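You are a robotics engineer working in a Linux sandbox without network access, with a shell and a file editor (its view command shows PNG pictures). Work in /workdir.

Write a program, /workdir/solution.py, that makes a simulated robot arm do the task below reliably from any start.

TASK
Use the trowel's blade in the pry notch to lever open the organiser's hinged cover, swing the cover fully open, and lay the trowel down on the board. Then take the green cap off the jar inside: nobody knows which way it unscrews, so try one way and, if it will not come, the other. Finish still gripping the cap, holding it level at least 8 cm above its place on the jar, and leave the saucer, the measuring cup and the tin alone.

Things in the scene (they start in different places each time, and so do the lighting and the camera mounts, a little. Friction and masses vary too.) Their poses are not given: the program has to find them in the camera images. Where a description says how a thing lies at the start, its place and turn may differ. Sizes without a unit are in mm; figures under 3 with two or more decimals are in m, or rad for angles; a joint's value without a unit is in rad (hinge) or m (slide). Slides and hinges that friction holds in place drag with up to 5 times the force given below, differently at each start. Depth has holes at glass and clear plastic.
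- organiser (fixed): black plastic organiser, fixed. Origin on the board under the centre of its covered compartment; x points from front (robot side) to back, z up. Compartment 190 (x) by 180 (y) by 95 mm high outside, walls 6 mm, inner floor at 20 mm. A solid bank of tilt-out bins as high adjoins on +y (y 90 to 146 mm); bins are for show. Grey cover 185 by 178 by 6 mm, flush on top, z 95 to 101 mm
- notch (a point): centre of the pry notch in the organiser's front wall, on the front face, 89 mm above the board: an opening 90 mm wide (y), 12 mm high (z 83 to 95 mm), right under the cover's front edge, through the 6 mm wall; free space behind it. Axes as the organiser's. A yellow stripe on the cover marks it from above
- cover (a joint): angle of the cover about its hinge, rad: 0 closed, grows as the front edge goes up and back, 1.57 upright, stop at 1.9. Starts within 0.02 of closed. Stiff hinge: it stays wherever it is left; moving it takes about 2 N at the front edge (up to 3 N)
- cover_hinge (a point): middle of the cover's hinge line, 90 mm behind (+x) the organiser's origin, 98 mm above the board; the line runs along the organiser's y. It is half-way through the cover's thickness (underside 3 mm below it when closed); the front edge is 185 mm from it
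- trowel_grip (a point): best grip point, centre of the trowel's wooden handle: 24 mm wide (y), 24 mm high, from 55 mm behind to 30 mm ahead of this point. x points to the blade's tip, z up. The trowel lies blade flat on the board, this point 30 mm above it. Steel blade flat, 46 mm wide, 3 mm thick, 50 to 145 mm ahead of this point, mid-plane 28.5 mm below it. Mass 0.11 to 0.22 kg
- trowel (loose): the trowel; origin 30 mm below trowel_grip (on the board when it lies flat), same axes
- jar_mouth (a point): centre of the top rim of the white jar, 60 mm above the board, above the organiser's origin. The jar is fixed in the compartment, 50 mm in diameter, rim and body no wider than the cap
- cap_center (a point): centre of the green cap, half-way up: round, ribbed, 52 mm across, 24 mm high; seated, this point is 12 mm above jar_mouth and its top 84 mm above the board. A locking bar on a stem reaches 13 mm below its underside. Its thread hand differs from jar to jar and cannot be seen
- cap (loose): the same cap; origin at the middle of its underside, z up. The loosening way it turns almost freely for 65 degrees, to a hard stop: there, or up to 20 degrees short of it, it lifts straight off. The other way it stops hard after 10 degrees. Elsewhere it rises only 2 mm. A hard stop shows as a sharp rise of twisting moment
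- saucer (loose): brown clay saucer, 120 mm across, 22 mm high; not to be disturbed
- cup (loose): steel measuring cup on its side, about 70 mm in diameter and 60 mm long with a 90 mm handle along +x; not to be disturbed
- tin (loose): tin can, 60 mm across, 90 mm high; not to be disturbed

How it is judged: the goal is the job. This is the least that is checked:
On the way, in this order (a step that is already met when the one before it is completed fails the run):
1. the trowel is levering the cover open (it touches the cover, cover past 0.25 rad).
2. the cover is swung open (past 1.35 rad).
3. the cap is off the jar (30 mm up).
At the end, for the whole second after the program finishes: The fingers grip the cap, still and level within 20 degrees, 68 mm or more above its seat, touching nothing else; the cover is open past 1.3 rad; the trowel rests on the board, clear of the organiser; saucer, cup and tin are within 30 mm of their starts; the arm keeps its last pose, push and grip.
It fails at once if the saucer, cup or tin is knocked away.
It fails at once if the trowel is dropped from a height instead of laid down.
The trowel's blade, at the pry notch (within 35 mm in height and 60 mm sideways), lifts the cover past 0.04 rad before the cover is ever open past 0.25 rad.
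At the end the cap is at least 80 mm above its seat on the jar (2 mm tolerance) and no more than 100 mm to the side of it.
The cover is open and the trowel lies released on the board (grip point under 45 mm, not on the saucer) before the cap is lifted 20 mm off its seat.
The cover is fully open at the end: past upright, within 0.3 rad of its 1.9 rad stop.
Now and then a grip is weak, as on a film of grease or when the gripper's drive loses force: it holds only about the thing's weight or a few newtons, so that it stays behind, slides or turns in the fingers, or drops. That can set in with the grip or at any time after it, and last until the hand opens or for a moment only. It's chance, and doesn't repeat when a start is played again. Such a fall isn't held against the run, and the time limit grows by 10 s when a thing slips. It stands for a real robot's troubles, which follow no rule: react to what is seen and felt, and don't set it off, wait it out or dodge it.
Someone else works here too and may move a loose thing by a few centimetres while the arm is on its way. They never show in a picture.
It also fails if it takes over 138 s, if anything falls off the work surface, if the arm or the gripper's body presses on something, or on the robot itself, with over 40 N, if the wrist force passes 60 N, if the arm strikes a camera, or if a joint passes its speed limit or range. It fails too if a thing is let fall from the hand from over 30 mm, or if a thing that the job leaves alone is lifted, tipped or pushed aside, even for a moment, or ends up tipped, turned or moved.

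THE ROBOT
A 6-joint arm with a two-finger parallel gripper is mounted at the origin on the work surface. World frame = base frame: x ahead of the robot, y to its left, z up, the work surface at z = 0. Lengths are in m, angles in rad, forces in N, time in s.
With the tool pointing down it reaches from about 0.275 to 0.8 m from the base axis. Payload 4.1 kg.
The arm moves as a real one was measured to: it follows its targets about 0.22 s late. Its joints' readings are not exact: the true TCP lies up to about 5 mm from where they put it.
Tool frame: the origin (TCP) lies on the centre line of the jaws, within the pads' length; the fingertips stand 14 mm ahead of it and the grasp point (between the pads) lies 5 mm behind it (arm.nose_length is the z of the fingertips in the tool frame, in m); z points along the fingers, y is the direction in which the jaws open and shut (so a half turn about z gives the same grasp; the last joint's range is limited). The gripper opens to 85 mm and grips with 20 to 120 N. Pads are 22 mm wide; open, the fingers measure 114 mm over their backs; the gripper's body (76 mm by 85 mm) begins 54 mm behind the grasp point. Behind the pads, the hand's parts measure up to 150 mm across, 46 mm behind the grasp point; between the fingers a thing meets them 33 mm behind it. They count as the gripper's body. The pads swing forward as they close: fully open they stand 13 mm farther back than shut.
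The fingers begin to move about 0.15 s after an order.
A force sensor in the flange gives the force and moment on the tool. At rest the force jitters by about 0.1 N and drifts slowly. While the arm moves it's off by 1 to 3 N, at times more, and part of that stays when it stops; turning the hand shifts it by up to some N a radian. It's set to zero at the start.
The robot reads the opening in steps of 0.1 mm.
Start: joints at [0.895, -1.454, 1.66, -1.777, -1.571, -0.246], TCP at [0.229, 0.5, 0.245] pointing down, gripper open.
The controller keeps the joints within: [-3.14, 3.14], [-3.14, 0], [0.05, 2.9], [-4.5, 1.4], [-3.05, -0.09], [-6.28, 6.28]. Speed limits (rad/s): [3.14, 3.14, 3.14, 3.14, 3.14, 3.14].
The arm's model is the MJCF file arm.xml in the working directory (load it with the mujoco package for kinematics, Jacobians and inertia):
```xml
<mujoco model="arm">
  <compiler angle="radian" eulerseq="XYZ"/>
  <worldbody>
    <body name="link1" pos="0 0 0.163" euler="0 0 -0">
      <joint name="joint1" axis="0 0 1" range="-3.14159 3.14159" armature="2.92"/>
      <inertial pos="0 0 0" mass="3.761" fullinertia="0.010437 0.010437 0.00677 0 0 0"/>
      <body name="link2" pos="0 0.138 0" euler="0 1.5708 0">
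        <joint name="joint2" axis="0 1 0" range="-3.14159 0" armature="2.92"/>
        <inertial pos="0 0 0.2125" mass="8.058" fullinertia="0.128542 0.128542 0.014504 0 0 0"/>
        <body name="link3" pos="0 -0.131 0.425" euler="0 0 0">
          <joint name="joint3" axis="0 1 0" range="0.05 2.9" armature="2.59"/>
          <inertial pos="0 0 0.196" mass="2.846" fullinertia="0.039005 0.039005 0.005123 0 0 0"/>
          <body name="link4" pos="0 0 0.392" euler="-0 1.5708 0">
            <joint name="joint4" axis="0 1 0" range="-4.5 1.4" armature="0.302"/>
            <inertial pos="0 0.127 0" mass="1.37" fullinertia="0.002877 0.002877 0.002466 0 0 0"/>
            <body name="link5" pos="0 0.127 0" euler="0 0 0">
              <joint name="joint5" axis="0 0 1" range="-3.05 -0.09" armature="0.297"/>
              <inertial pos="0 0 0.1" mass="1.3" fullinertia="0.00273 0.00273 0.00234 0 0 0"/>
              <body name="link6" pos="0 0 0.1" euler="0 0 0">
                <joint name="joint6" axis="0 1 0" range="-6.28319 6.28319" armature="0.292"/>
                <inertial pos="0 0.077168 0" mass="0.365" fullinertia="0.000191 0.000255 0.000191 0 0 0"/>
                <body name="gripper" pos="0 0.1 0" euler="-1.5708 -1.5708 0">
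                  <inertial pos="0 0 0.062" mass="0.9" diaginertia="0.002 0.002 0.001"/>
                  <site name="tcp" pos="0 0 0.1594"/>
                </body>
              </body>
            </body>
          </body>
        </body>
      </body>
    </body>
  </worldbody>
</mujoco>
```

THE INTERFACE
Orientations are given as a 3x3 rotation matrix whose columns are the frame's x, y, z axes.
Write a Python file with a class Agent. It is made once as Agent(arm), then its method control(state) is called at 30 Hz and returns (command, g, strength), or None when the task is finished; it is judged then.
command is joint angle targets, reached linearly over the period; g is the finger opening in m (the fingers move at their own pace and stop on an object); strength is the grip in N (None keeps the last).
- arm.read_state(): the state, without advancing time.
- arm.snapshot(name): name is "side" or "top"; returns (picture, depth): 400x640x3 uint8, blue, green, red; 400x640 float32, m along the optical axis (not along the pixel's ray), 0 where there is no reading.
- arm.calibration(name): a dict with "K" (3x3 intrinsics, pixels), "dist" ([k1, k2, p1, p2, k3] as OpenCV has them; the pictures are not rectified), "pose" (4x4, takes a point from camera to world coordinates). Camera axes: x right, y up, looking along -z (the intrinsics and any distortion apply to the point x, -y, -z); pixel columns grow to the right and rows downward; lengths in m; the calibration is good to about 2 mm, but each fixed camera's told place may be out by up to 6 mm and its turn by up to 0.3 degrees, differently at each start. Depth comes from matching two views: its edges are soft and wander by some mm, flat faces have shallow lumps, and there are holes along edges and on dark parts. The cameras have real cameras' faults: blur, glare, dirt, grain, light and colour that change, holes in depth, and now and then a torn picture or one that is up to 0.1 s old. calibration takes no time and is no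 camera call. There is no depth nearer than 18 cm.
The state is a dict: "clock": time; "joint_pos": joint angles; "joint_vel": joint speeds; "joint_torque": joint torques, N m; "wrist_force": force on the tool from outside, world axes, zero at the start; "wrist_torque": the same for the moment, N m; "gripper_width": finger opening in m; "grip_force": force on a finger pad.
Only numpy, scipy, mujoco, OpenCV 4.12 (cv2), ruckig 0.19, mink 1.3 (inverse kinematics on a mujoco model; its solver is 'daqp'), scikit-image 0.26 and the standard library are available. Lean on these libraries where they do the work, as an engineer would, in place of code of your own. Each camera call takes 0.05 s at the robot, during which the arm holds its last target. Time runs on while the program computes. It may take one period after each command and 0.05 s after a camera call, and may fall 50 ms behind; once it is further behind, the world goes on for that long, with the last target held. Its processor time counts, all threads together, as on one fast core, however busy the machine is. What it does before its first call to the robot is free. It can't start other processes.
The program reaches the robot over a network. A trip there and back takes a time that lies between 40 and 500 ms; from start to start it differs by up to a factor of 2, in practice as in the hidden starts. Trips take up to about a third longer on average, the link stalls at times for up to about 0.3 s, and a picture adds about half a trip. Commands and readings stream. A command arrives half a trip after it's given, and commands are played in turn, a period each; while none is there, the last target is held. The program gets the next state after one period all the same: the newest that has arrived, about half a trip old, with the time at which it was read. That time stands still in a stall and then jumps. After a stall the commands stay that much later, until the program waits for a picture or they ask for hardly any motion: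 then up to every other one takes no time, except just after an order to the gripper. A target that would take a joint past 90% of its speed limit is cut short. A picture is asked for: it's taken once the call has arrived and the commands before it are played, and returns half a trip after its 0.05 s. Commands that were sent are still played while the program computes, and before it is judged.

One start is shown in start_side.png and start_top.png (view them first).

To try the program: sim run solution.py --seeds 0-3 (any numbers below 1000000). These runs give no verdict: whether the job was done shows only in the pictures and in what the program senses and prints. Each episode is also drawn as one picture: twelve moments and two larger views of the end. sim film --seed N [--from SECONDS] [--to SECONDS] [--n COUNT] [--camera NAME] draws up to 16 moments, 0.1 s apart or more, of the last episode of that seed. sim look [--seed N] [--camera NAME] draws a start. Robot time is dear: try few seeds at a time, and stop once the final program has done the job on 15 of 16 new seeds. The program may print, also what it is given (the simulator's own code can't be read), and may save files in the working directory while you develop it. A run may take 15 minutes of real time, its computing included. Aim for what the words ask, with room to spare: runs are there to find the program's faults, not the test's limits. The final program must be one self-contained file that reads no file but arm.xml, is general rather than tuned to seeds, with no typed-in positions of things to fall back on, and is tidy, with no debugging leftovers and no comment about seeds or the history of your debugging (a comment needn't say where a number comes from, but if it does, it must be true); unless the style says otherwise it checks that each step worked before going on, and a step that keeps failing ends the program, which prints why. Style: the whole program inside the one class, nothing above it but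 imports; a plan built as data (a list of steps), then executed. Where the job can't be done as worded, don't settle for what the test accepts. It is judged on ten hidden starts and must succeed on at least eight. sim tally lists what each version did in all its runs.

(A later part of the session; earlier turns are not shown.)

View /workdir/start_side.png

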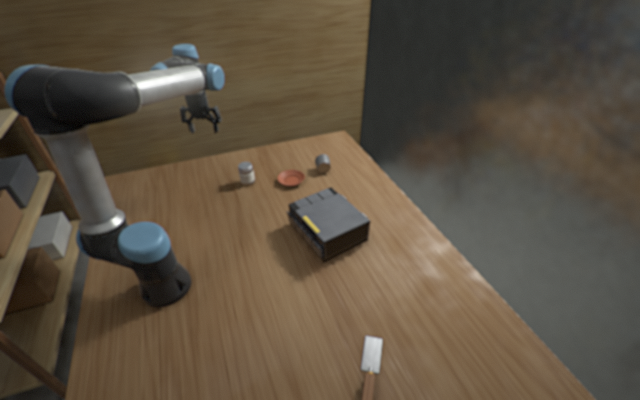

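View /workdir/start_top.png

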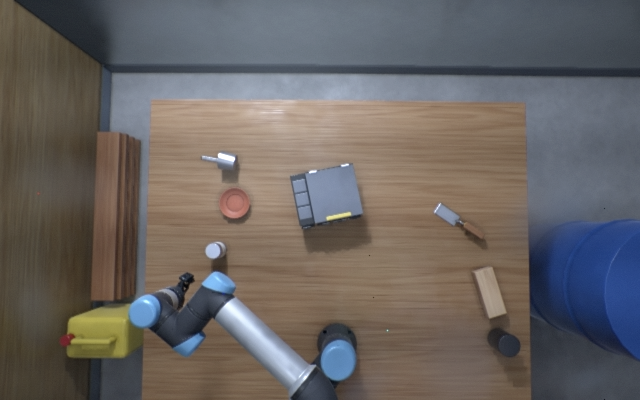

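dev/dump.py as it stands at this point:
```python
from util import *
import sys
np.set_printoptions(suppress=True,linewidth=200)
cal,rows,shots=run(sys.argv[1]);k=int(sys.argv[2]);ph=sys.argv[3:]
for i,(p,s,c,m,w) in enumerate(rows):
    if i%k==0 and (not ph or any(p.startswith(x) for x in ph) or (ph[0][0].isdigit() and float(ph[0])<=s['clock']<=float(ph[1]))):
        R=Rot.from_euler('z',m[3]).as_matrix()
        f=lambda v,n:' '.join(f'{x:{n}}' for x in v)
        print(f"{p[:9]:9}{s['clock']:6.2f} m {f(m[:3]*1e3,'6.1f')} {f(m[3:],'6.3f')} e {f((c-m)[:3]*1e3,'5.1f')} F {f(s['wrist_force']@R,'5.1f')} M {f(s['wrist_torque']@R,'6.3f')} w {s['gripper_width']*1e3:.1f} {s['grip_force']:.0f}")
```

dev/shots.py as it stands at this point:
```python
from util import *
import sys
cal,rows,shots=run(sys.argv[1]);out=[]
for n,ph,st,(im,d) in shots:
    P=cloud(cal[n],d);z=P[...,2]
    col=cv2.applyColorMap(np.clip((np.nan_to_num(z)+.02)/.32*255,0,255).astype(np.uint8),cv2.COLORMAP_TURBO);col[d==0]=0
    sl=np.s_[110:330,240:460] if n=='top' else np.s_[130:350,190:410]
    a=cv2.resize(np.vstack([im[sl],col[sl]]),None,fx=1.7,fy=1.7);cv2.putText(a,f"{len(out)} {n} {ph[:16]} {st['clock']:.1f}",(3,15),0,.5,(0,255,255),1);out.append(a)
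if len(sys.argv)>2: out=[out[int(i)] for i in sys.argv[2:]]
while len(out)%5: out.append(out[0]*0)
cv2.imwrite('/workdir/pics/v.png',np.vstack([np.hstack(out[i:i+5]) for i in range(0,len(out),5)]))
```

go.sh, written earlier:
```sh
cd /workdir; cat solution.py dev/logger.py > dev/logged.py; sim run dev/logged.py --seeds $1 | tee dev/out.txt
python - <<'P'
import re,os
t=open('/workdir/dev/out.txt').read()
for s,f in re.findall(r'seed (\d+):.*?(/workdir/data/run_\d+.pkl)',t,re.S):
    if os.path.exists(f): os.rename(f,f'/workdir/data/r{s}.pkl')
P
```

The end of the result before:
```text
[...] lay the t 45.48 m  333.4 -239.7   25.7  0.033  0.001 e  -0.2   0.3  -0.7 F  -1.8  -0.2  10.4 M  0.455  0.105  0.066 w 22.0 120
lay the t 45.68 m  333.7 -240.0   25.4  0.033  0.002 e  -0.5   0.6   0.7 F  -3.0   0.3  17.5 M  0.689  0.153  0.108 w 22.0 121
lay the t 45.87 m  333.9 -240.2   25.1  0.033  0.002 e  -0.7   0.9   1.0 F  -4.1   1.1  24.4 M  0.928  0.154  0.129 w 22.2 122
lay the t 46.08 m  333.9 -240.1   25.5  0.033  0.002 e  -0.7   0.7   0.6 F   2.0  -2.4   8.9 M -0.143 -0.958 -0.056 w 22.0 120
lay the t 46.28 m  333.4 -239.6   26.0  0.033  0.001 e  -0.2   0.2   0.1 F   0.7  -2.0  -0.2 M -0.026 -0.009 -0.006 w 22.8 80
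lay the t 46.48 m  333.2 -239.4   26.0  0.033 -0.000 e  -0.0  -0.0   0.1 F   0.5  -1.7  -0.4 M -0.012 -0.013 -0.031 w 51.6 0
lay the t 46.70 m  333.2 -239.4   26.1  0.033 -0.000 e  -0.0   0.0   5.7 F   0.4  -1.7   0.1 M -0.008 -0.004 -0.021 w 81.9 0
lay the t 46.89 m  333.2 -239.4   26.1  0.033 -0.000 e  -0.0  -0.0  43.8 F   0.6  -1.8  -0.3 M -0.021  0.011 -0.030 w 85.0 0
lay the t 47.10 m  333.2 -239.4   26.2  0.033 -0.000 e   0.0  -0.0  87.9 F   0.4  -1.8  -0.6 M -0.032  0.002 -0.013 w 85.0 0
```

```bash
cd /workdir; cat > dev/brief.py <<'E'
import re
t=open('/workdir/dev/out.txt').read()
for b in re.split(r'\n(?=seed \d+:)',t):
    L=b.split('\n');print(L[0],L[1].split('limit):')[-1])
    if 'could not' in b or 'done' not in b: print('\n'.join(L[4:]))
    else: print('     ',' '.join(l.strip()[4:] for l in L if 'see_' in l))
E
bash dev/go.sh 6-11 >/dev/null; python dev/brief.py
```

```text
seed 6: ran (68.61 s, 0.05 s of it while the program computed)  {'wrist_N': 30.98, 'joint_speed': 0.59}
      handle_again [ 0.5317 -0.4761  0.0413  1.8847] blade_reach 0.1245 cover 0.7762 cover 1.9022 trowel [ 0.2897 -0.1577  0.0437 -0.048 ] cap [0.5449 0.046  0.0759]
seed 7: ran (97.75 s, 0.05 s of it while the program computed)  {'wrist_N': 38.59, 'joint_speed': 0.56}
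      0.0 s  find the organiser
      0.8 s  find the trowel
      1.2 s  pick up the trowel
            see_handle_again [ 0.4197 -0.2146  0.0431 -0.2352]
      8.2 s  carry it to the notch
            see_blade_reach 0.141
     11.2 s  feel the cover's height
     15.4 s  slide the blade in
     21.3 s  lever the cover
            see_cover 0.7711
     26.5 s  swing the cover open
            see_cover 1.9047
     36.0 s  lay the trowel down
            see_trowel [ 0.2938 -0.1343  0.0438 -0.103 ]
     44.2 s  find the cap
            see_cap [0.555  0.0525 0.0767]
     44.7 s  grip the cap
     54.5 s  unscrew the cap
     61.4 s  could not unscrew the cap: no hard stop was felt, so the fingers slip
     64.3 s  find the cap
            see_cap [0.5542 0.0517 0.0767]
     64.8 s  grip the cap
     69.7 s  unscrew the cap
     77.9 s  could not unscrew the cap: it comes off neither way
     80.5 s  find the cap
            see_cap [0.5555 0.0536 0.0759]
     81.0 s  grip the cap
     86.2 s  unscrew the cap
     93.9 s  lift the cap
     96.2 s  done
seed 8: ran (95.82 s, 0.05 s of it while the program computed)  {'wrist_N': 25.41, 'joint_speed': 0.6}; upsets: ['trowel was moved 16 mm at 4.2 s']
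      0.0 s  find the organiser
      1.0 s  find the trowel
      1.5 s  pick up the trowel
            see_handle_again [ 0.4049 -0.2902  0.0437  1.0967]
      8.9 s  carry it to the notch
            see_blade_reach 0.1503
     10.9 s  feel the cover's height
     15.1 s  could not feel the cover's height: the grip has gone weak
            see_cover 0.0
     26.8 s  find the trowel
     27.3 s  pick up the trowel
            see_handle_again [ 0.4297 -0.2525  0.042   0.1494]
     34.0 s  carry it to the notch
            see_blade_reach 0.1517
     36.5 s  feel the cover's height
     41.4 s  slide the blade in
     47.5 s  lever the cover
            see_cover 0.7832
     52.9 s  swing the cover open
            see_cover 1.9161
     64.5 s  lay the trowel down
            see_trowel [ 0.4324 -0.2554  0.0426  0.1751]
     73.2 s  find the cap
            see_cap [0.6253 0.0021 0.0754]
     73.7 s  grip the cap
     83.8 s  unscrew the cap
     91.8 s  lift the cap
     94.2 s  done
seed 9: ran (68.0 s, 0.05 s of it while the program computed)  {'wrist_N': 26.25, 'joint_speed': 0.56}; upsets: ['trowel was moved 22 mm at 4.0 s']
      handle_again [ 0.4843 -0.3474  0.0425  1.8515] blade_reach 0.1354 cover 0.7643 cover 1.8696 trowel [ 0.3654 -0.1971  0.0432  0.1474] cap [0.5774 0.0542 0.0827]
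seed 10: ran (73.01 s)  {'wrist_N': 26.29, 'joint_speed': 0.62}
      handle_again [ 0.5666 -0.265   0.0424  1.9919] blade_reach 0.131 cover 0.7759 cover 1.9064 trowel [ 0.3484 -0.1534  0.0435 -0.1575] cap [0.6217 0.0177 0.078 ]
seed 11: ran (65.08 s)  {'wrist_N': 26.54, 'joint_speed': 0.58}
      0.0 s  find the organiser
      1.1 s  find the trowel
      1.8 s  pick up the trowel
            see_handle_again [ 0.5242 -0.4459  0.0423 -2.4445]
     10.3 s  carry it to the notch
            see_blade_reach 0.1284
     14.8 s  feel the cover's height
     19.6 s  slide the blade in
     26.3 s  lever the cover
            see_cover 0.784
     31.6 s  swing the cover open
            see_cover 1.9114
     41.5 s  lay the trowel down
            see_trowel [ 0.3023 -0.1876  0.0424 -0.169 ]
     50.1 s  find the cap
            see_cap None
            see_cap None
            see_cap None
     52.0 s  could not find the cap: it is not in the pictures
     54.6 s  find the cap
            see_cap None
            see_cap None
            see_cap None
     56.6 s  could not find the cap: it is not in the pictures
     58.2 s  find the cap
            see_cap None
            see_cap None
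            see_cap None
     60.1 s  could not find the cap: it is not in the pictures
     61.7 s  find the cap
            see_cap None
            see_cap None
            see_cap None
     63.6 s  could not find the cap: it is not in the pictures
     63.6 s  giving up, as this step keeps failing
seed 6 drawn, picture: /workdir/pics/film_27_6.png
seed 7 drawn, picture: /workdir/pics/film_27_7.png
seed 8 drawn, picture: /workdir/pics/film_27_8.png
seed 9 drawn, picture: /workdir/pics/film_27_9.png
seed 10 drawn, picture: /workdir/pics/film_27_10.png
seed 11 drawn, picture: /workdir/pics/film_27_11.png
6 run
```

```bash
cd /workdir; python dev/dump.py 7 9 54 95;python dev/dump.py 8 4 13.5 17; python dev/shots.py 11 0 3 7 8 9
```

View /workdir/pics/v.png

```bash
cd /workdir; sim film --seed 8 --from 13 --to 24 --n 12 --camera side
```

```text
grip the  54.09 m  558.6   51.9   73.6 -0.145  0.001 e   0.0   1.8  -0.6 F  -2.2   3.4   7.7 M  1.927  0.481 -0.081 w 51.3 19
grip the  54.38 m  558.7   52.0   73.5 -0.145  0.001 e   0.1   2.5  -0.5 F  -2.3   0.1   7.7 M  1.052  0.485 -0.041 w 51.3 19
unscrew t 54.69 m  559.1   53.8   73.6 -0.146  0.002 e  -0.4   0.7  -0.6 F  -0.6  -5.2   6.7 M -0.418  0.046 -0.024 w 51.3 20
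unscrew t 54.99 m  559.2   54.0   73.6 -0.105  0.002 e  -0.5  -0.1  -0.6 F   0.8  -7.9   5.9 M -1.133 -0.225 -0.097 w 51.3 20
unscrew t 55.29 m  559.4   53.4   73.7 -0.011  0.002 e  -0.8  -1.9  -0.7 F   2.1 -12.1   5.1 M -2.477 -0.659 -0.168 w 51.3 20
unscrew t 55.58 m  559.0   52.9   73.5  0.073  0.001 e  -0.4  -1.4  -0.5 F   2.2  -1.3   6.1 M  0.329 -0.460 -0.920 w 51.3 21
unscrew t 55.88 m  559.3   52.5   73.5  0.126  0.003 e  -0.7  -1.0  -0.5 F  -1.4  -5.5   0.7 M -0.467  0.207 -0.013 w 51.0 21
unscrew t 56.17 m  558.7   51.8   73.2  0.020  0.001 e  -0.3   1.0  -0.2 F   0.4  -0.9   1.3 M  0.463 -0.295 -0.024 w 50.8 18
unscrew t 56.49 m  558.5   52.3   73.1 -0.067  0.000 e  -0.1   0.4  -0.1 F  -0.2  -3.5   0.4 M -0.131  0.002 -0.040 w 50.8 18
unscrew t 56.78 m  558.5   52.7   73.1 -0.163  0.000 e  -0.1   0.1  -0.1 F  -0.1  -3.9   0.7 M -0.132 -0.047 -0.033 w 50.8 18
unscrew t 57.08 m  558.5   52.7   73.1 -0.256  0.000 e  -0.1   0.0  -0.1 F   0.1  -3.8   1.0 M -0.125 -0.051 -0.035 w 50.8 18
unscrew t 57.39 m  558.5   52.7   73.1 -0.351  0.000 e  -0.1   0.0  -0.1 F   1.1  -3.9   0.5 M -0.131 -0.068 -0.029 w 50.8 18
unscrew t 57.69 m  558.5   52.7   73.1 -0.444  0.000 e  -0.1   0.0  -0.1 F   1.0  -3.5   0.4 M -0.128 -0.066 -0.017 w 50.8 18
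unscrew t 57.98 m  558.5   52.7   73.1 -0.532  0.000 e  -0.1   0.0  -0.1 F   0.8  -4.1   0.6 M -0.147 -0.065 -0.050 w 50.8 18
unscrew t 58.29 m  558.5   52.7   73.1 -0.631  0.000 e  -0.1   0.0  -0.1 F   1.3  -3.9   0.8 M -0.128 -0.096 -0.049 w 50.8 18
unscrew t 58.58 m  558.6   52.7   73.1 -0.715  0.000 e  -0.1   0.0  -0.1 F   1.6  -3.4   0.2 M  0.093 -0.159 -0.054 w 50.8 18
unscrew t 58.89 m  558.7   52.8   73.2 -0.812  0.000 e  -0.2  -0.1  -0.2 F   2.2  -1.7  -0.0 M  0.595 -0.304 -0.033 w 50.8 18
unscrew t 59.19 m  558.9   52.9   73.3 -0.903  0.001 e   1.0   1.1  -0.3 F   3.1  -0.3   0.3 M  1.109 -0.387 -0.036 w 50.8 18
unscrew t 59.48 m  559.3   53.1   73.3 -0.993  0.001 e   0.9   1.1  -0.3 F   3.1  -1.1   0.7 M  0.876 -0.318 -0.027 w 50.8 18
unscrew t 59.79 m  560.1   53.9   73.1 -1.087  0.000 e   0.2   0.3  -0.1 F   3.1  -3.3   0.4 M  0.172 -0.246 -0.037 w 50.8 18
unscrew t 60.09 m  560.3   54.2   73.0 -1.177  0.000 e  -0.0   0.0  -0.0 F   2.4  -4.2   0.5 M  0.012 -0.050  0.039 w 51.1 18
unscrew t 60.39 m  560.3   54.2   73.1 -1.270  0.000 e  -0.1  -0.0  -0.1 F   2.3  -3.8   0.1 M  0.106 -0.048 -0.006 w 51.3 18
unscrew t 60.52 m  560.4   54.2   73.1 -1.308  0.000 e  -0.1  -0.0  -0.1 F   3.1  -3.4  -0.2 M  0.229 -0.045 -0.039 w 51.3 18
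unscrew t 60.98 m  560.3   54.2   73.1 -1.425  0.000 e  -0.1   0.0  -0.1 F   3.8  -4.2   0.8 M -0.090 -0.136 -0.058 w 50.8 18
unscrew t 61.28 m  560.5   54.2   73.2 -1.498  0.000 e  -0.3  -0.0  -0.2 F   3.3  -1.3   0.3 M  0.602 -0.054  0.006 w 50.8 18
could not 61.59 m  560.6   54.2   73.2 -1.590  0.000 e  -0.3   0.0  -0.2 F   3.3  -0.7  -0.4 M  0.736 -0.034  0.056 w 51.0 24
could not 61.89 m  560.4   54.2   73.1 -1.664 -0.000 e  -0.1   0.0  -0.1 F   3.9  -3.7   0.4 M -0.110 -0.087 -0.075 w 55.9 0
could not 62.18 m  560.3   54.2   73.0 -1.682 -0.000 e  -0.0  -0.0  27.8 F   3.8  -3.6   0.3 M -0.077 -0.093 -0.079 w 85.0 0
could not 62.48 m  560.2   54.2   74.5 -1.684 -0.000 e   0.1  -0.0  89.3 F   4.0  -4.0  -1.1 M -0.092 -0.072 -0.079 w 85.0 0
could not 62.79 m  560.7   54.1  114.2 -1.684 -0.000 e  -1.4   0.2  55.9 F   3.1  -4.1  -1.5 M -0.094 -0.077 -0.082 w 85.0 0
could not 63.09 m  560.8   54.1  161.4 -1.684  0.000 e -39.3   5.1  12.1 F   3.1  -3.4   0.1 M -0.092 -0.054 -0.060 w 85.0 0
could not 63.38 m  551.9   55.2  170.1 -1.623  0.000 e -86.1  11.4   8.5 F   4.0  -2.7  -0.5 M  0.005 -0.086 -0.071 w 85.0 0
could not 63.68 m  508.2   61.0  175.2 -1.319 -0.000 e -98.2  12.9   8.5 F   3.6  -4.2  -0.1 M -0.067 -0.079 -0.064 w 85.0 0
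could not 63.98 m  453.4   68.2  180.4 -0.936 -0.000 e -97.7  12.8   8.2 F   1.9  -4.7   0.4 M -0.092 -0.030 -0.062 w 85.0 0
find the  64.29 m  396.1   75.7  185.8 -0.536 -0.000 e -55.7   7.3   4.2 F   1.4  -4.2  -0.5 M -0.102 -0.019 -0.057 w 85.0 0
grip the  65.04 m  340.6   83.0  190.0 -0.147  0.000 e   6.4  -0.8  -1.7 F   0.3  -3.5   0.1 M -0.077 -0.005 -0.030 w 85.0 0
grip the  65.34 m  340.6   83.1  190.0 -0.146  0.000 e  79.1 -10.4 -19.9 F   0.5  -3.6   0.0 M -0.076  0.006 -0.042 w 85.0 0
grip the  65.64 m  366.2   79.7  184.3 -0.145  0.001 e 140.1 -18.4 -36.0 F  -0.8  -3.7  -0.0 M -0.079  0.126 -0.035 w 85.0 0
grip the  65.95 m  444.5   69.4  165.7 -0.146  0.000 e 113.7 -14.8 -30.6 F  -1.1  -3.2  -0.5 M -0.075  0.017 -0.035 w 85.0 0
grip the  66.25 m  525.1   58.8  144.9 -0.146 -0.000 e  33.7  -4.3 -14.6 F  -0.8  -3.6  -0.5 M -0.061 -0.101 -0.019 w 85.0 0
grip the  66.54 m  555.3   54.9  135.8 -0.146 -0.000 e   3.5  -0.4 -37.8 F   0.0  -3.1  -0.3 M -0.081 -0.024 -0.037 w 85.0 0
grip the  66.84 m  558.7   54.5  121.5 -0.146  0.000 e   0.1  -0.0 -47.9 F  -0.2  -3.1   0.8 M -0.068 -0.006 -0.040 w 85.0 0
grip the  67.15 m  558.9   54.5   89.2 -0.146 -0.000 e  -0.1   0.0 -16.2 F   0.1  -3.1  -0.1 M -0.066 -0.016 -0.027 w 85.0 0
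grip the  67.44 m  558.8   54.5   74.7 -0.146 -0.000 e   0.0  -0.0  -1.7 F  -0.4  -3.4  -0.2 M -0.072  0.003 -0.035 w 84.5 0
grip the  67.73 m  558.8   54.5   73.1 -0.146 -0.000 e   0.0  -0.0  -0.1 F   0.1  -3.5   0.3 M -0.086  0.004 -0.030 w 76.0 0
grip the  68.05 m  558.8   54.5   73.0 -0.146  0.000 e  -0.0   0.0  -0.0 F  -0.4  -3.5   0.1 M -0.080 -0.001 -0.026 w 74.7 0
grip the  68.34 m  558.8   54.5   73.0 -0.146 -0.000 e   0.0  -0.0  -0.0 F   0.0  -3.8  -0.0 M -0.080 -0.001 -0.031 w 69.0 0
grip the  68.63 m  558.8   54.5   73.0 -0.146 -0.000 e   0.0  -0.0   0.0 F  -0.0  -3.6   0.2 M -0.083 -0.009 -0.030 w 65.1 0
grip the  68.94 m  558.8   54.5   73.0 -0.146 -0.000 e   0.0   0.0   0.0 F  -0.0  -4.0   0.1 M -0.087  0.011 -0.039 w 61.5 0
grip the  69.25 m  558.8   54.5   73.0 -0.146 -0.000 e   0.0   0.0   0.0 F   0.0  -3.7   0.2 M -0.083  0.001 -0.038 w 55.0 0
grip the  69.55 m  558.8   54.5   73.0 -0.146  0.000 e  -0.0   0.0  -0.0 F  -1.5  -3.9   5.1 M -0.145  0.406 -0.047 w 51.8 7
unscrew t 69.84 m  558.9   54.5   73.2 -0.146  0.000 e  -0.1   0.0  -0.2 F  -1.1  -3.7   3.5 M -0.184  0.329 -0.042 w 51.1 20
unscrew t 70.15 m  558.9   54.5   73.2 -0.157  0.000 e  -0.1   0.0  -0.2 F  -2.1  -3.7   4.3 M -0.173  0.532 -0.005 w 51.1 20
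unscrew t 70.44 m  559.0   54.5   73.2 -0.262  0.001 e  -0.2  -0.0  -0.2 F   1.1  -3.2   2.7 M  0.019  0.001  0.822 w 51.0 21
unscrew t 70.74 m  558.9   54.6   73.2 -0.312  0.001 e  -0.2  -0.1  -0.2 F   0.4  -2.9   2.4 M  0.086 -0.022  0.696 w 50.8 21
unscrew t 71.03 m  558.9   54.5   73.2 -0.215  0.001 e  -0.2   0.0  -0.2 F   0.3  -2.7   2.5 M -0.040 -0.037 -0.038 w 50.8 22
unscrew t 71.33 m  559.0   54.5   73.2 -0.133  0.001 e  -0.2   0.0  -0.2 F   0.0  -3.4   2.4 M -0.031 -0.057 -0.042 w 50.8 22
unscrew t 71.64 m  559.0   54.5   73.2 -0.031  0.001 e  -0.2   0.0  -0.2 F   0.3  -3.2   2.2 M -0.038 -0.060 -0.046 w 50.8 22
unscrew t 71.94 m  559.0   54.5   73.2  0.058  0.001 e  -0.2   0.0  -0.2 F  -0.2  -2.8   2.3 M -0.014 -0.072 -0.041 w 50.8 22
unscrew t 72.23 m  559.0   54.5   73.2  0.148  0.001 e  -0.2   0.0  -0.2 F  -0.1  -3.2   2.5 M -0.024 -0.073 -0.050 w 50.8 22
unscrew t 72.55 m  559.0   54.5   73.2  0.245  0.001 e  -0.2   0.0  -0.2 F  -0.7  -2.7   2.5 M -0.007 -0.065 -0.021 w 50.8 22
unscrew t 72.83 m  559.0   54.5   73.2  0.330  0.001 e  -0.2   0.0  -0.2 F  -0.1  -2.3   2.7 M -0.001 -0.085 -0.025 w 50.8 22
unscrew t 73.15 m  559.0   54.5   73.2  0.428  0.001 e  -0.2   0.0  -0.2 F  -0.2  -1.6   2.2 M -0.004 -0.088 -0.033 w 50.8 22
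unscrew t 73.44 m  559.0   54.5   73.2  0.508  0.001 e  -0.2   0.0  -0.2 F  -0.5  -1.5   2.5 M  0.010 -0.088 -0.009 w 50.8 22
unscrew t 73.75 m  559.0   54.5   73.2  0.607  0.001 e  -0.2   0.0  -0.2 F  -0.3  -1.3   3.0 M -0.048 -0.040 -0.026 w 50.8 22
unscrew t 74.05 m  559.0   54.3   73.3  0.695  0.000 e  -0.2   0.2  -0.3 F  -1.2  -2.5   2.4 M -0.478  0.282 -0.029 w 50.8 22
unscrew t 74.34 m  559.1   54.0   73.3  0.785 -0.000 e   0.6  -0.4  -0.3 F  -3.5  -4.4   2.8 M -1.014  0.746 -0.052 w 50.8 22
unscrew t 74.64 m  559.2   53.6   73.4  0.877 -0.001 e   1.3  -0.8  -0.4 F  -5.5  -5.9   3.0 M -1.505  1.330 -0.092 w 50.8 22
unscrew t 74.95 m  560.2   52.6   73.4  0.971 -0.001 e   0.5   0.0  -0.4 F  -5.3  -2.0   4.2 M -0.538  1.360 -0.052 w 50.8 22
unscrew t 75.25 m  560.9   52.0   73.4  1.063 -0.001 e  -0.2   0.7  -0.4 F  -5.7  -2.3   5.0 M -0.603  1.554 -0.301 w 50.8 22
unscrew t 75.55 m  561.0   52.3   73.4  1.154  0.000 e  -0.3   0.4  -0.4 F   0.5  -1.2   3.2 M -0.460 -0.160 -1.245 w 50.8 25
unscrew t 75.84 m  561.1   52.3   73.4  1.204  0.000 e  -0.4   0.3  -0.4 F  -0.7  -1.9   3.0 M -0.522  0.131 -1.326 w 50.8 28
unscrew t 76.15 m  560.9   52.4   73.3  1.101 -0.000 e  -0.2   0.3  -0.3 F  -2.3  -0.2   3.2 M  0.007  0.439  0.001 w 50.8 27
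unscrew t 76.43 m  560.8   52.6   73.2  0.995  0.000 e  -0.1   0.0  -0.2 F  -0.8   0.1   2.9 M  0.162  0.029  0.001 w 50.8 27
unscrew t 76.74 m  560.8   52.6   73.2  0.975  0.000 e  -0.1  -0.0   0.2 F  -0.5  -0.1   2.8 M  0.150  0.009  0.012 w 50.8 27
unscrew t 77.05 m  560.8   52.6   73.2  0.973  0.000 e  -0.1  -0.0   3.8 F  -0.8   0.4   3.2 M  0.167  0.027  0.017 w 50.8 27
unscrew t 77.34 m  560.7   52.6   74.6  0.973 -0.000 e   0.0  -0.0   4.0 F  -0.6  -0.6  -0.4 M -0.014  0.012  0.008 w 50.8 27
unscrew t 77.63 m  559.8   52.7   75.4  0.973 -0.002 e   0.9  -0.0   0.2 F   2.6  -6.4 -27.1 M -1.802 -0.760 -0.019 w 50.8 26
could not 77.94 m  559.4   52.7   75.7  0.973 -0.002 e   1.3  -0.1  -2.7 F   2.6  -7.7 -33.3 M -2.027 -0.920 -0.004 w 50.7 28
could not 78.24 m  560.6   52.6   74.2  0.973 -0.000 e   0.1  -0.0  -1.2 F  -0.5  -0.5  -0.4 M -0.019  0.015  0.006 w 50.7 31
could not 78.55 m  560.7   52.6   73.1  0.973 -0.000 e   0.0   0.0   2.9 F  -0.8  -0.3   0.1 M  0.010  0.012  0.001 w 76.5 0
could not 78.85 m  560.7   52.6   73.1  0.973 -0.000 e   0.0  -0.0  60.2 F  -0.5  -0.3  -0.1 M  0.001  0.009 -0.010 w 85.0 0
could not 79.15 m  560.7   52.6   92.2  0.973 -0.000 e  -0.0   0.0  77.7 F  -0.8   0.4  -1.4 M -0.008  0.017  0.001 w 85.0 0
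could not 79.43 m  561.5   52.5  146.4  0.973  0.000 e -15.8   2.2  25.0 F  -0.6  -1.8   0.7 M -0.034  0.004 -0.008 w 85.0 0
could not 79.74 m  559.9   52.7  168.1  0.968  0.000 e -86.7  12.0   9.8 F   0.2  -0.7  -0.3 M -0.060 -0.030 -0.013 w 85.0 0
could not 80.04 m  525.1   57.5  173.5  0.791 -0.000 e -128.7  17.8  11.4 F  -0.0  -1.7  -0.8 M -0.100 -0.029 -0.006 w 85.0 0
could not 80.33 m  455.8   67.1  180.8  0.440 -0.000 e -113.7  15.7   9.1 F  -0.6  -2.1   0.4 M -0.046  0.006 -0.029 w 85.0 0
grip the  81.09 m  341.5   82.9  190.0 -0.139  0.000 e  -1.2   0.1  -0.0 F   0.4  -3.3   0.0 M -0.073  0.006 -0.042 w 85.0 0
grip the  81.39 m  340.5   83.1  190.0 -0.145  0.000 e  32.0  -4.2  -8.1 F   0.5  -3.1   0.1 M -0.068 -0.021 -0.041 w 85.0 0
grip the  81.69 m  345.6   82.4  188.8 -0.145  0.000 e 112.6 -14.8 -28.5 F  -1.1  -3.0  -0.4 M -0.079  0.135 -0.039 w 85.0 0
grip the  81.97 m  394.3   76.0  177.8 -0.145  0.000 e 146.2 -19.1 -38.2 F  -1.4  -3.2  -0.5 M -0.076  0.061 -0.038 w 85.0 0
grip the  82.28 m  480.2   64.7  156.8 -0.146 -0.000 e  78.6 -10.2 -21.8 F  -0.3  -2.9   0.4 M -0.063 -0.007 -0.022 w 85.0 0
grip the  82.59 m  545.8   56.1  138.8 -0.146 -0.000 e  12.9  -1.6 -20.9 F  -0.2  -3.0  -0.5 M -0.089 -0.096 -0.035 w 85.0 0
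grip the  82.89 m  557.9   54.6  132.3 -0.146  0.000 e   0.9  -0.1 -49.4 F  -0.4  -3.4   0.9 M -0.070 -0.012 -0.029 w 85.0 0
grip the  83.19 m  558.9   54.5  107.0 -0.146  0.000 e  -0.2   0.0 -34.0 F   0.3  -3.6   0.9 M -0.087 -0.002 -0.049 w 85.0 0
grip the  83.49 m  558.8   54.5   79.5 -0.146 -0.000 e  -0.0   0.0  -6.5 F  -0.1  -3.4  -0.2 M -0.079 -0.005 -0.040 w 85.0 0
grip the  83.79 m  558.8   54.5   73.5 -0.146 -0.000 e   0.0  -0.0  -0.5 F   0.0  -3.7   0.6 M -0.076 -0.001 -0.033 w 76.0 0
grip the  84.09 m  558.8   54.5   73.0 -0.146 -0.000 e   0.0  -0.0  -0.0 F  -0.1  -3.7   0.8 M -0.077 -0.001 -0.044 w 76.0 0
grip the  84.37 m  558.8   54.5   73.0 -0.146  0.000 e  -0.0   0.0  -0.0 F  -0.1  -3.5   0.9 M -0.067 -0.000 -0.042 w 72.1 0
grip the  84.69 m  558.8   54.5   73.0 -0.146  0.000 e  -0.0   0.0  -0.0 F  -0.3  -3.9   0.4 M -0.078 -0.010 -0.031 w 68.4 0
grip the  84.99 m  558.8   54.5   73.0 -0.146 -0.000 e   0.0  -0.0   0.0 F  -0.2  -3.8   0.6 M -0.074  0.010 -0.026 w 62.1 0
grip the  85.28 m  558.8   54.5   73.0 -0.146  0.000 e  -0.0  -0.0  -0.0 F  -0.3  -3.5   0.8 M -0.061 -0.005 -0.036 w 58.3 0
grip the  85.59 m  558.8   54.5   73.0 -0.146 -0.000 e   0.0  -0.0  -0.0 F  -0.3  -3.4   0.8 M -0.069  0.006 -0.042 w 54.4 0
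grip the  85.89 m  558.9   54.2   73.3 -0.146  0.001 e  -0.4  -1.4  -0.3 F  -0.9  -5.6   4.2 M -0.751  0.239 -0.051 w 51.3 20
grip the  86.17 m  558.9   54.1   73.3 -0.146  0.001 e  -0.5  -1.8  -0.3 F  -0.6  -4.8   4.4 M -0.479  0.166 -0.058 w 51.3 20
unscrew t 86.48 m  558.7   52.7   73.3 -0.145  0.001 e  -0.3  -0.4  -0.3 F  -0.3  -2.2   3.9 M  0.141 -0.001 -0.036 w 51.3 20
unscrew t 86.79 m  558.7   52.2   73.3 -0.199  0.001 e  -0.3   0.0  -0.3 F   0.7  -3.5   3.3 M -0.086 -0.156 -0.026 w 51.3 20
unscrew t 87.08 m  558.7   52.2   73.3 -0.297  0.001 e  -0.3   0.1  -0.3 F   0.6  -3.4   3.3 M -0.152 -0.143 -0.030 w 51.3 20
unscrew t 87.38 m  558.7   52.2   73.3 -0.390  0.001 e  -0.3   0.1  -0.3 F   0.8  -3.8   3.5 M -0.157 -0.177 -0.034 w 51.3 20
unscrew t 87.68 m  558.7   52.2   73.3 -0.453  0.001 e  -0.3   0.1  -0.3 F   1.3  -3.7   3.5 M -0.153 -0.175 -0.032 w 51.3 20
unscrew t 87.99 m  558.7   52.2   73.3 -0.548  0.001 e  -0.3   0.1  -0.3 F   1.6  -4.4   3.7 M -0.161 -0.204 -0.031 w 51.3 20
unscrew t 88.29 m  558.7   52.2   73.3 -0.623  0.001 e  -0.3   0.1  -0.3 F   1.6  -3.8   3.8 M -0.154 -0.203 -0.038 w 51.3 20
unscrew t 88.58 m  558.7   52.2   73.4 -0.709  0.001 e  -0.3   0.1  -0.4 F   1.9  -4.0   3.7 M -0.157 -0.202 -0.035 w 51.3 20
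unscrew t 88.89 m  558.7   52.2   73.4 -0.795  0.001 e  -0.3   0.1  -0.4 F   1.9  -4.3   4.1 M -0.159 -0.225 -0.047 w 51.3 20
unscrew t 89.18 m  558.8   52.2   73.4 -0.880  0.001 e  -0.3   0.1  -0.4 F   2.4  -3.7   3.6 M  0.010 -0.252 -0.039 w 51.3 20
unscrew t 89.48 m  558.8   52.2   73.4 -0.965  0.001 e  -0.4   0.0  -0.4 F   2.6  -2.4   2.9 M  0.461 -0.308 -0.030 w 51.3 20
unscrew t 89.78 m  559.0   52.3   73.4 -1.049  0.001 e   1.0   0.9  -0.4 F   3.5   0.2   1.5 M  1.104 -0.377 -0.026 w 51.1 21
unscrew t 90.07 m  559.2   52.5   73.5 -1.130  0.001 e   1.4   1.0  -0.5 F   3.4   2.8   0.6 M  1.726 -0.395 -0.009 w 51.1 21
unscrew t 90.38 m  560.2   53.0   73.4 -1.220  0.001 e   0.5   0.5  -0.4 F   3.6  -4.6   4.7 M -0.276 -0.291 -0.050 w 51.1 21
unscrew t 90.68 m  560.8   53.3   73.4 -1.304  0.001 e  -0.1   0.2  -0.4 F   3.9  -4.5   4.0 M -0.272 -0.296 -0.040 w 51.1 21
unscrew t 90.99 m  560.9   53.5   73.3 -1.391  0.000 e  -0.2   0.0  -0.3 F   3.1  -3.3   2.0 M  0.205  0.040  0.844 w 51.1 21
unscrew t 91.29 m  561.2   54.1   73.3 -1.476 -0.001 e  -0.5  -0.5  -0.3 F  -0.6   1.6   0.3 M  1.498  0.882  0.883 w 51.0 21
unscrew t 91.58 m  561.1   54.0   73.3 -1.445 -0.001 e  -0.4  -0.4  -0.3 F   0.2  -0.1   1.3 M  0.990  0.768  0.231 w 51.0 22
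unscrew t 91.87 m  560.8   53.6   73.3 -1.315  0.000 e  -0.2  -0.1  -0.3 F   2.3  -4.7   3.6 M -0.213  0.116 -0.079 w 51.0 22
unscrew t 92.19 m  560.8   53.6   73.3 -1.258  0.000 e  -0.2  -0.0  -0.3 F   1.7  -4.7   3.3 M -0.236  0.135 -0.085 w 51.0 22
unscrew t 92.49 m  560.8   53.6   73.2 -1.254  0.000 e  -0.1  -0.0   2.2 F   1.7  -4.6   3.5 M -0.225  0.124 -0.090 w 51.0 22
unscrew t 92.79 m  560.6   53.6   73.5 -1.253 -0.000 e   0.0  -0.0   4.0 F   2.5  -4.3  -0.5 M -0.078  0.031 -0.065 w 51.0 22
unscrew t 93.07 m  560.6   53.6   76.0 -1.253 -0.000 e   0.0  -0.0   4.0 F   2.1  -4.3  -0.8 M -0.113  0.034 -0.068 w 51.0 22
unscrew t 93.39 m  560.6   53.6   78.2 -1.253 -0.000 e   0.1  -0.0   4.0 F   2.5  -4.2  -1.0 M -0.082  0.022 -0.067 w 51.0 22
unscrew t 93.69 m  560.6   53.6   80.5 -1.253 -0.000 e   0.0  -0.0   2.5 F   2.3  -4.3  -0.8 M -0.103  0.033 -0.065 w 51.0 22
lift the  93.99 m  560.6   53.6   82.5 -1.253 -0.000 e   0.0  -0.0   1.4 F   2.3  -4.2  -0.7 M -0.096  0.001 -0.054 w 51.0 22
lift the  94.29 m  560.6   53.6   83.0 -1.253 -0.000 e   0.0  -0.0  10.8 F   2.3  -4.2  -1.1 M -0.086 -0.012 -0.068 w 51.0 22
lift the  94.58 m  560.6   53.5   86.5 -1.253 -0.000 e   0.1  -0.0  11.5 F   3.1  -4.3  -1.5 M -0.112 -0.048 -0.070 w 51.0 22
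lift the  94.88 m  560.7   53.5   95.4 -1.253  0.000 e  -1.5  -0.3  19.2 F   3.3  -4.3  -0.6 M -0.095 -0.050 -0.060 w 51.0 22
feel the  13.58 m  397.2  -32.8  136.2  0.141 -0.000 e   0.1  -0.0  -3.0 F  -1.4   5.6  -0.7 M  0.005  0.095 -0.044 w 22.2 117
feel the  13.72 m  397.2  -32.8  135.6  0.141 -0.000 e   0.1  -0.0  -3.0 F  -1.7   5.8  -0.9 M  0.004  0.080 -0.064 w 22.2 117
feel the  13.86 m  397.2  -32.8  134.9  0.141 -0.000 e   0.1  -0.0  -3.0 F  -1.5   5.9  -0.8 M  0.011  0.084 -0.079 w 22.2 117
feel the  13.97 m  397.2  -32.8  134.2  0.141 -0.000 e   0.1  -0.0  -3.0 F  -1.4   5.6  -0.9 M  0.019  0.100 -0.070 w 22.2 117
feel the  14.10 m  397.2  -32.8  133.4  0.141 -0.000 e   0.1  -0.0  -3.0 F  -1.6   6.0  -0.9 M  0.005  0.104 -0.070 w 22.2 117
feel the  14.25 m  397.2  -32.8  132.7  0.141 -0.000 e   0.1  -0.0  -3.0 F  -1.6   5.8  -1.2 M  0.019  0.095 -0.067 w 22.2 117
feel the  14.39 m  397.2  -32.8  132.0  0.141 -0.000 e   0.1  -0.0  -3.0 F  -1.3   5.2  -1.0 M  0.013  0.081 -0.057 w 22.2 117
feel the  14.52 m  397.2  -32.8  131.3  0.141 -0.000 e   0.1  -0.0  -3.0 F  -1.2   5.7  -0.9 M  0.004  0.097 -0.066 w 22.2 117
feel the  14.65 m  397.2  -32.8  130.5  0.141 -0.000 e   0.1  -0.0  -3.0 F  -1.4   5.6  -1.0 M  0.019  0.077 -0.080 w 22.2 117
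feel the  14.75 m  397.3  -32.8  130.0  0.141 -0.000 e   0.1  -0.0  -3.0 F  -1.7   6.9  -1.2 M  0.253  0.034 -0.045 w 22.0 117
feel the  14.93 m  397.3  -32.8  129.2  0.141 -0.000 e   0.0  -0.0  -3.0 F  -1.6   5.6  -0.6 M  0.045  0.043 -0.062 w 23.8 8
feel the  15.05 m  397.3  -32.8  128.5  0.141 -0.000 e   0.0  -0.0  -3.0 F  -1.8   5.6  -0.4 M  0.014  0.040 -0.060 w 23.8 8
could not 15.18 m  397.3  -32.9  127.9  0.141 -0.000 e  -0.1  -0.0  -2.8 F  -1.7   5.3  -0.2 M  0.012  0.052 -0.069 w 23.8 7
could not 15.32 m  397.3  -32.9  127.3  0.141 -0.000 e  -3.8  -0.6  -2.2 F  -1.9   5.6   0.1 M  0.021  0.038 -0.064 w 23.8 7
could not 15.45 m  397.4  -32.9  126.6  0.141  0.000 e -13.0  -1.8  -1.6 F  -2.5   5.8   2.5 M  0.074 -0.149 -0.052 w 22.0 118
could not 15.58 m  397.4  -32.9  126.0  0.141  0.001 e -21.7  -3.0  -0.9 F  -2.4   6.0   2.3 M  0.089 -0.128 -0.041 w 22.0 118
could not 15.70 m  397.2  -33.0  125.6  0.141  0.001 e -24.3  -3.4  -0.5 F  -0.6   5.4   2.1 M  0.049 -0.544 -0.066 w 22.0 118
could not 15.85 m  393.8  -33.4  125.3  0.141  0.001 e -21.0  -2.9   0.0 F   0.0   4.6   2.0 M  0.049 -0.548 -0.071 w 22.0 118
could not 15.99 m  386.1  -34.5  125.1  0.141 -0.000 e -13.3  -1.9   7.5 F  -1.0   5.4  -2.0 M  0.009  0.084 -0.078 w 22.0 118
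could not 16.12 m  379.3  -35.4  125.1  0.141 -0.000 e  -6.5  -0.9  21.6 F  -1.9   5.5  -1.5 M  0.002  0.121 -0.061 w 22.0 118
could not 16.24 m  375.4  -36.0  125.1  0.141 -0.000 e  -2.5  -0.3  29.5 F  -1.5   5.1  -1.1 M  0.022  0.125 -0.059 w 22.0 118
could not 16.38 m  373.5  -36.2  126.3  0.141 -0.001 e  -0.7  -0.2  28.7 F  -1.4   5.9  -1.6 M  0.009  0.083 -0.070 w 22.0 118
could not 16.51 m  373.0  -36.3  132.9  0.141 -0.001 e  -0.1  -0.1  22.1 F  -1.5   6.2  -2.1 M -0.010  0.101 -0.061 w 22.0 118
could not 16.65 m  373.0  -36.4  143.9  0.141 -0.000 e   1.9  -2.8  10.8 F  -1.5   5.4  -1.7 M -0.004  0.069 -0.064 w 22.0 118
could not 16.77 m  373.0  -36.4  150.5  0.141  0.000 e  14.4 -20.1   3.0 F  -1.8   6.2  -1.3 M  0.009  0.055 -0.070 w 22.0 118
could not 16.93 m  372.9  -36.3  153.7  0.141 -0.000 e  36.5 -50.6  -2.4 F  -1.5   5.3  -1.5 M  0.006  0.082 -0.054 w 22.0 118
```

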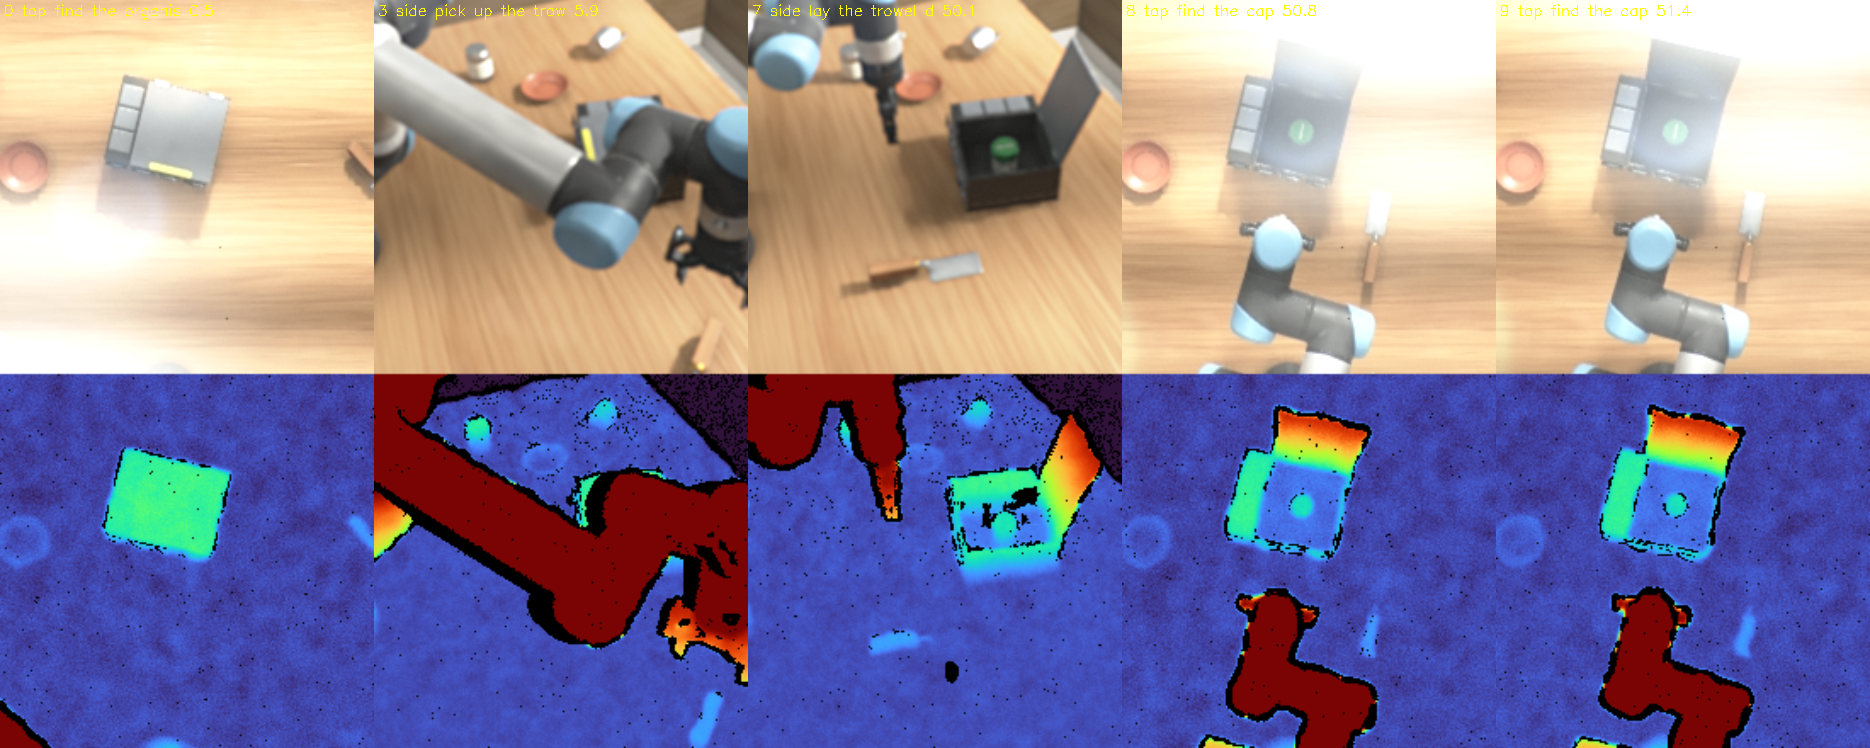

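```text
picture: /workdir/pics/part_0_8.png
```

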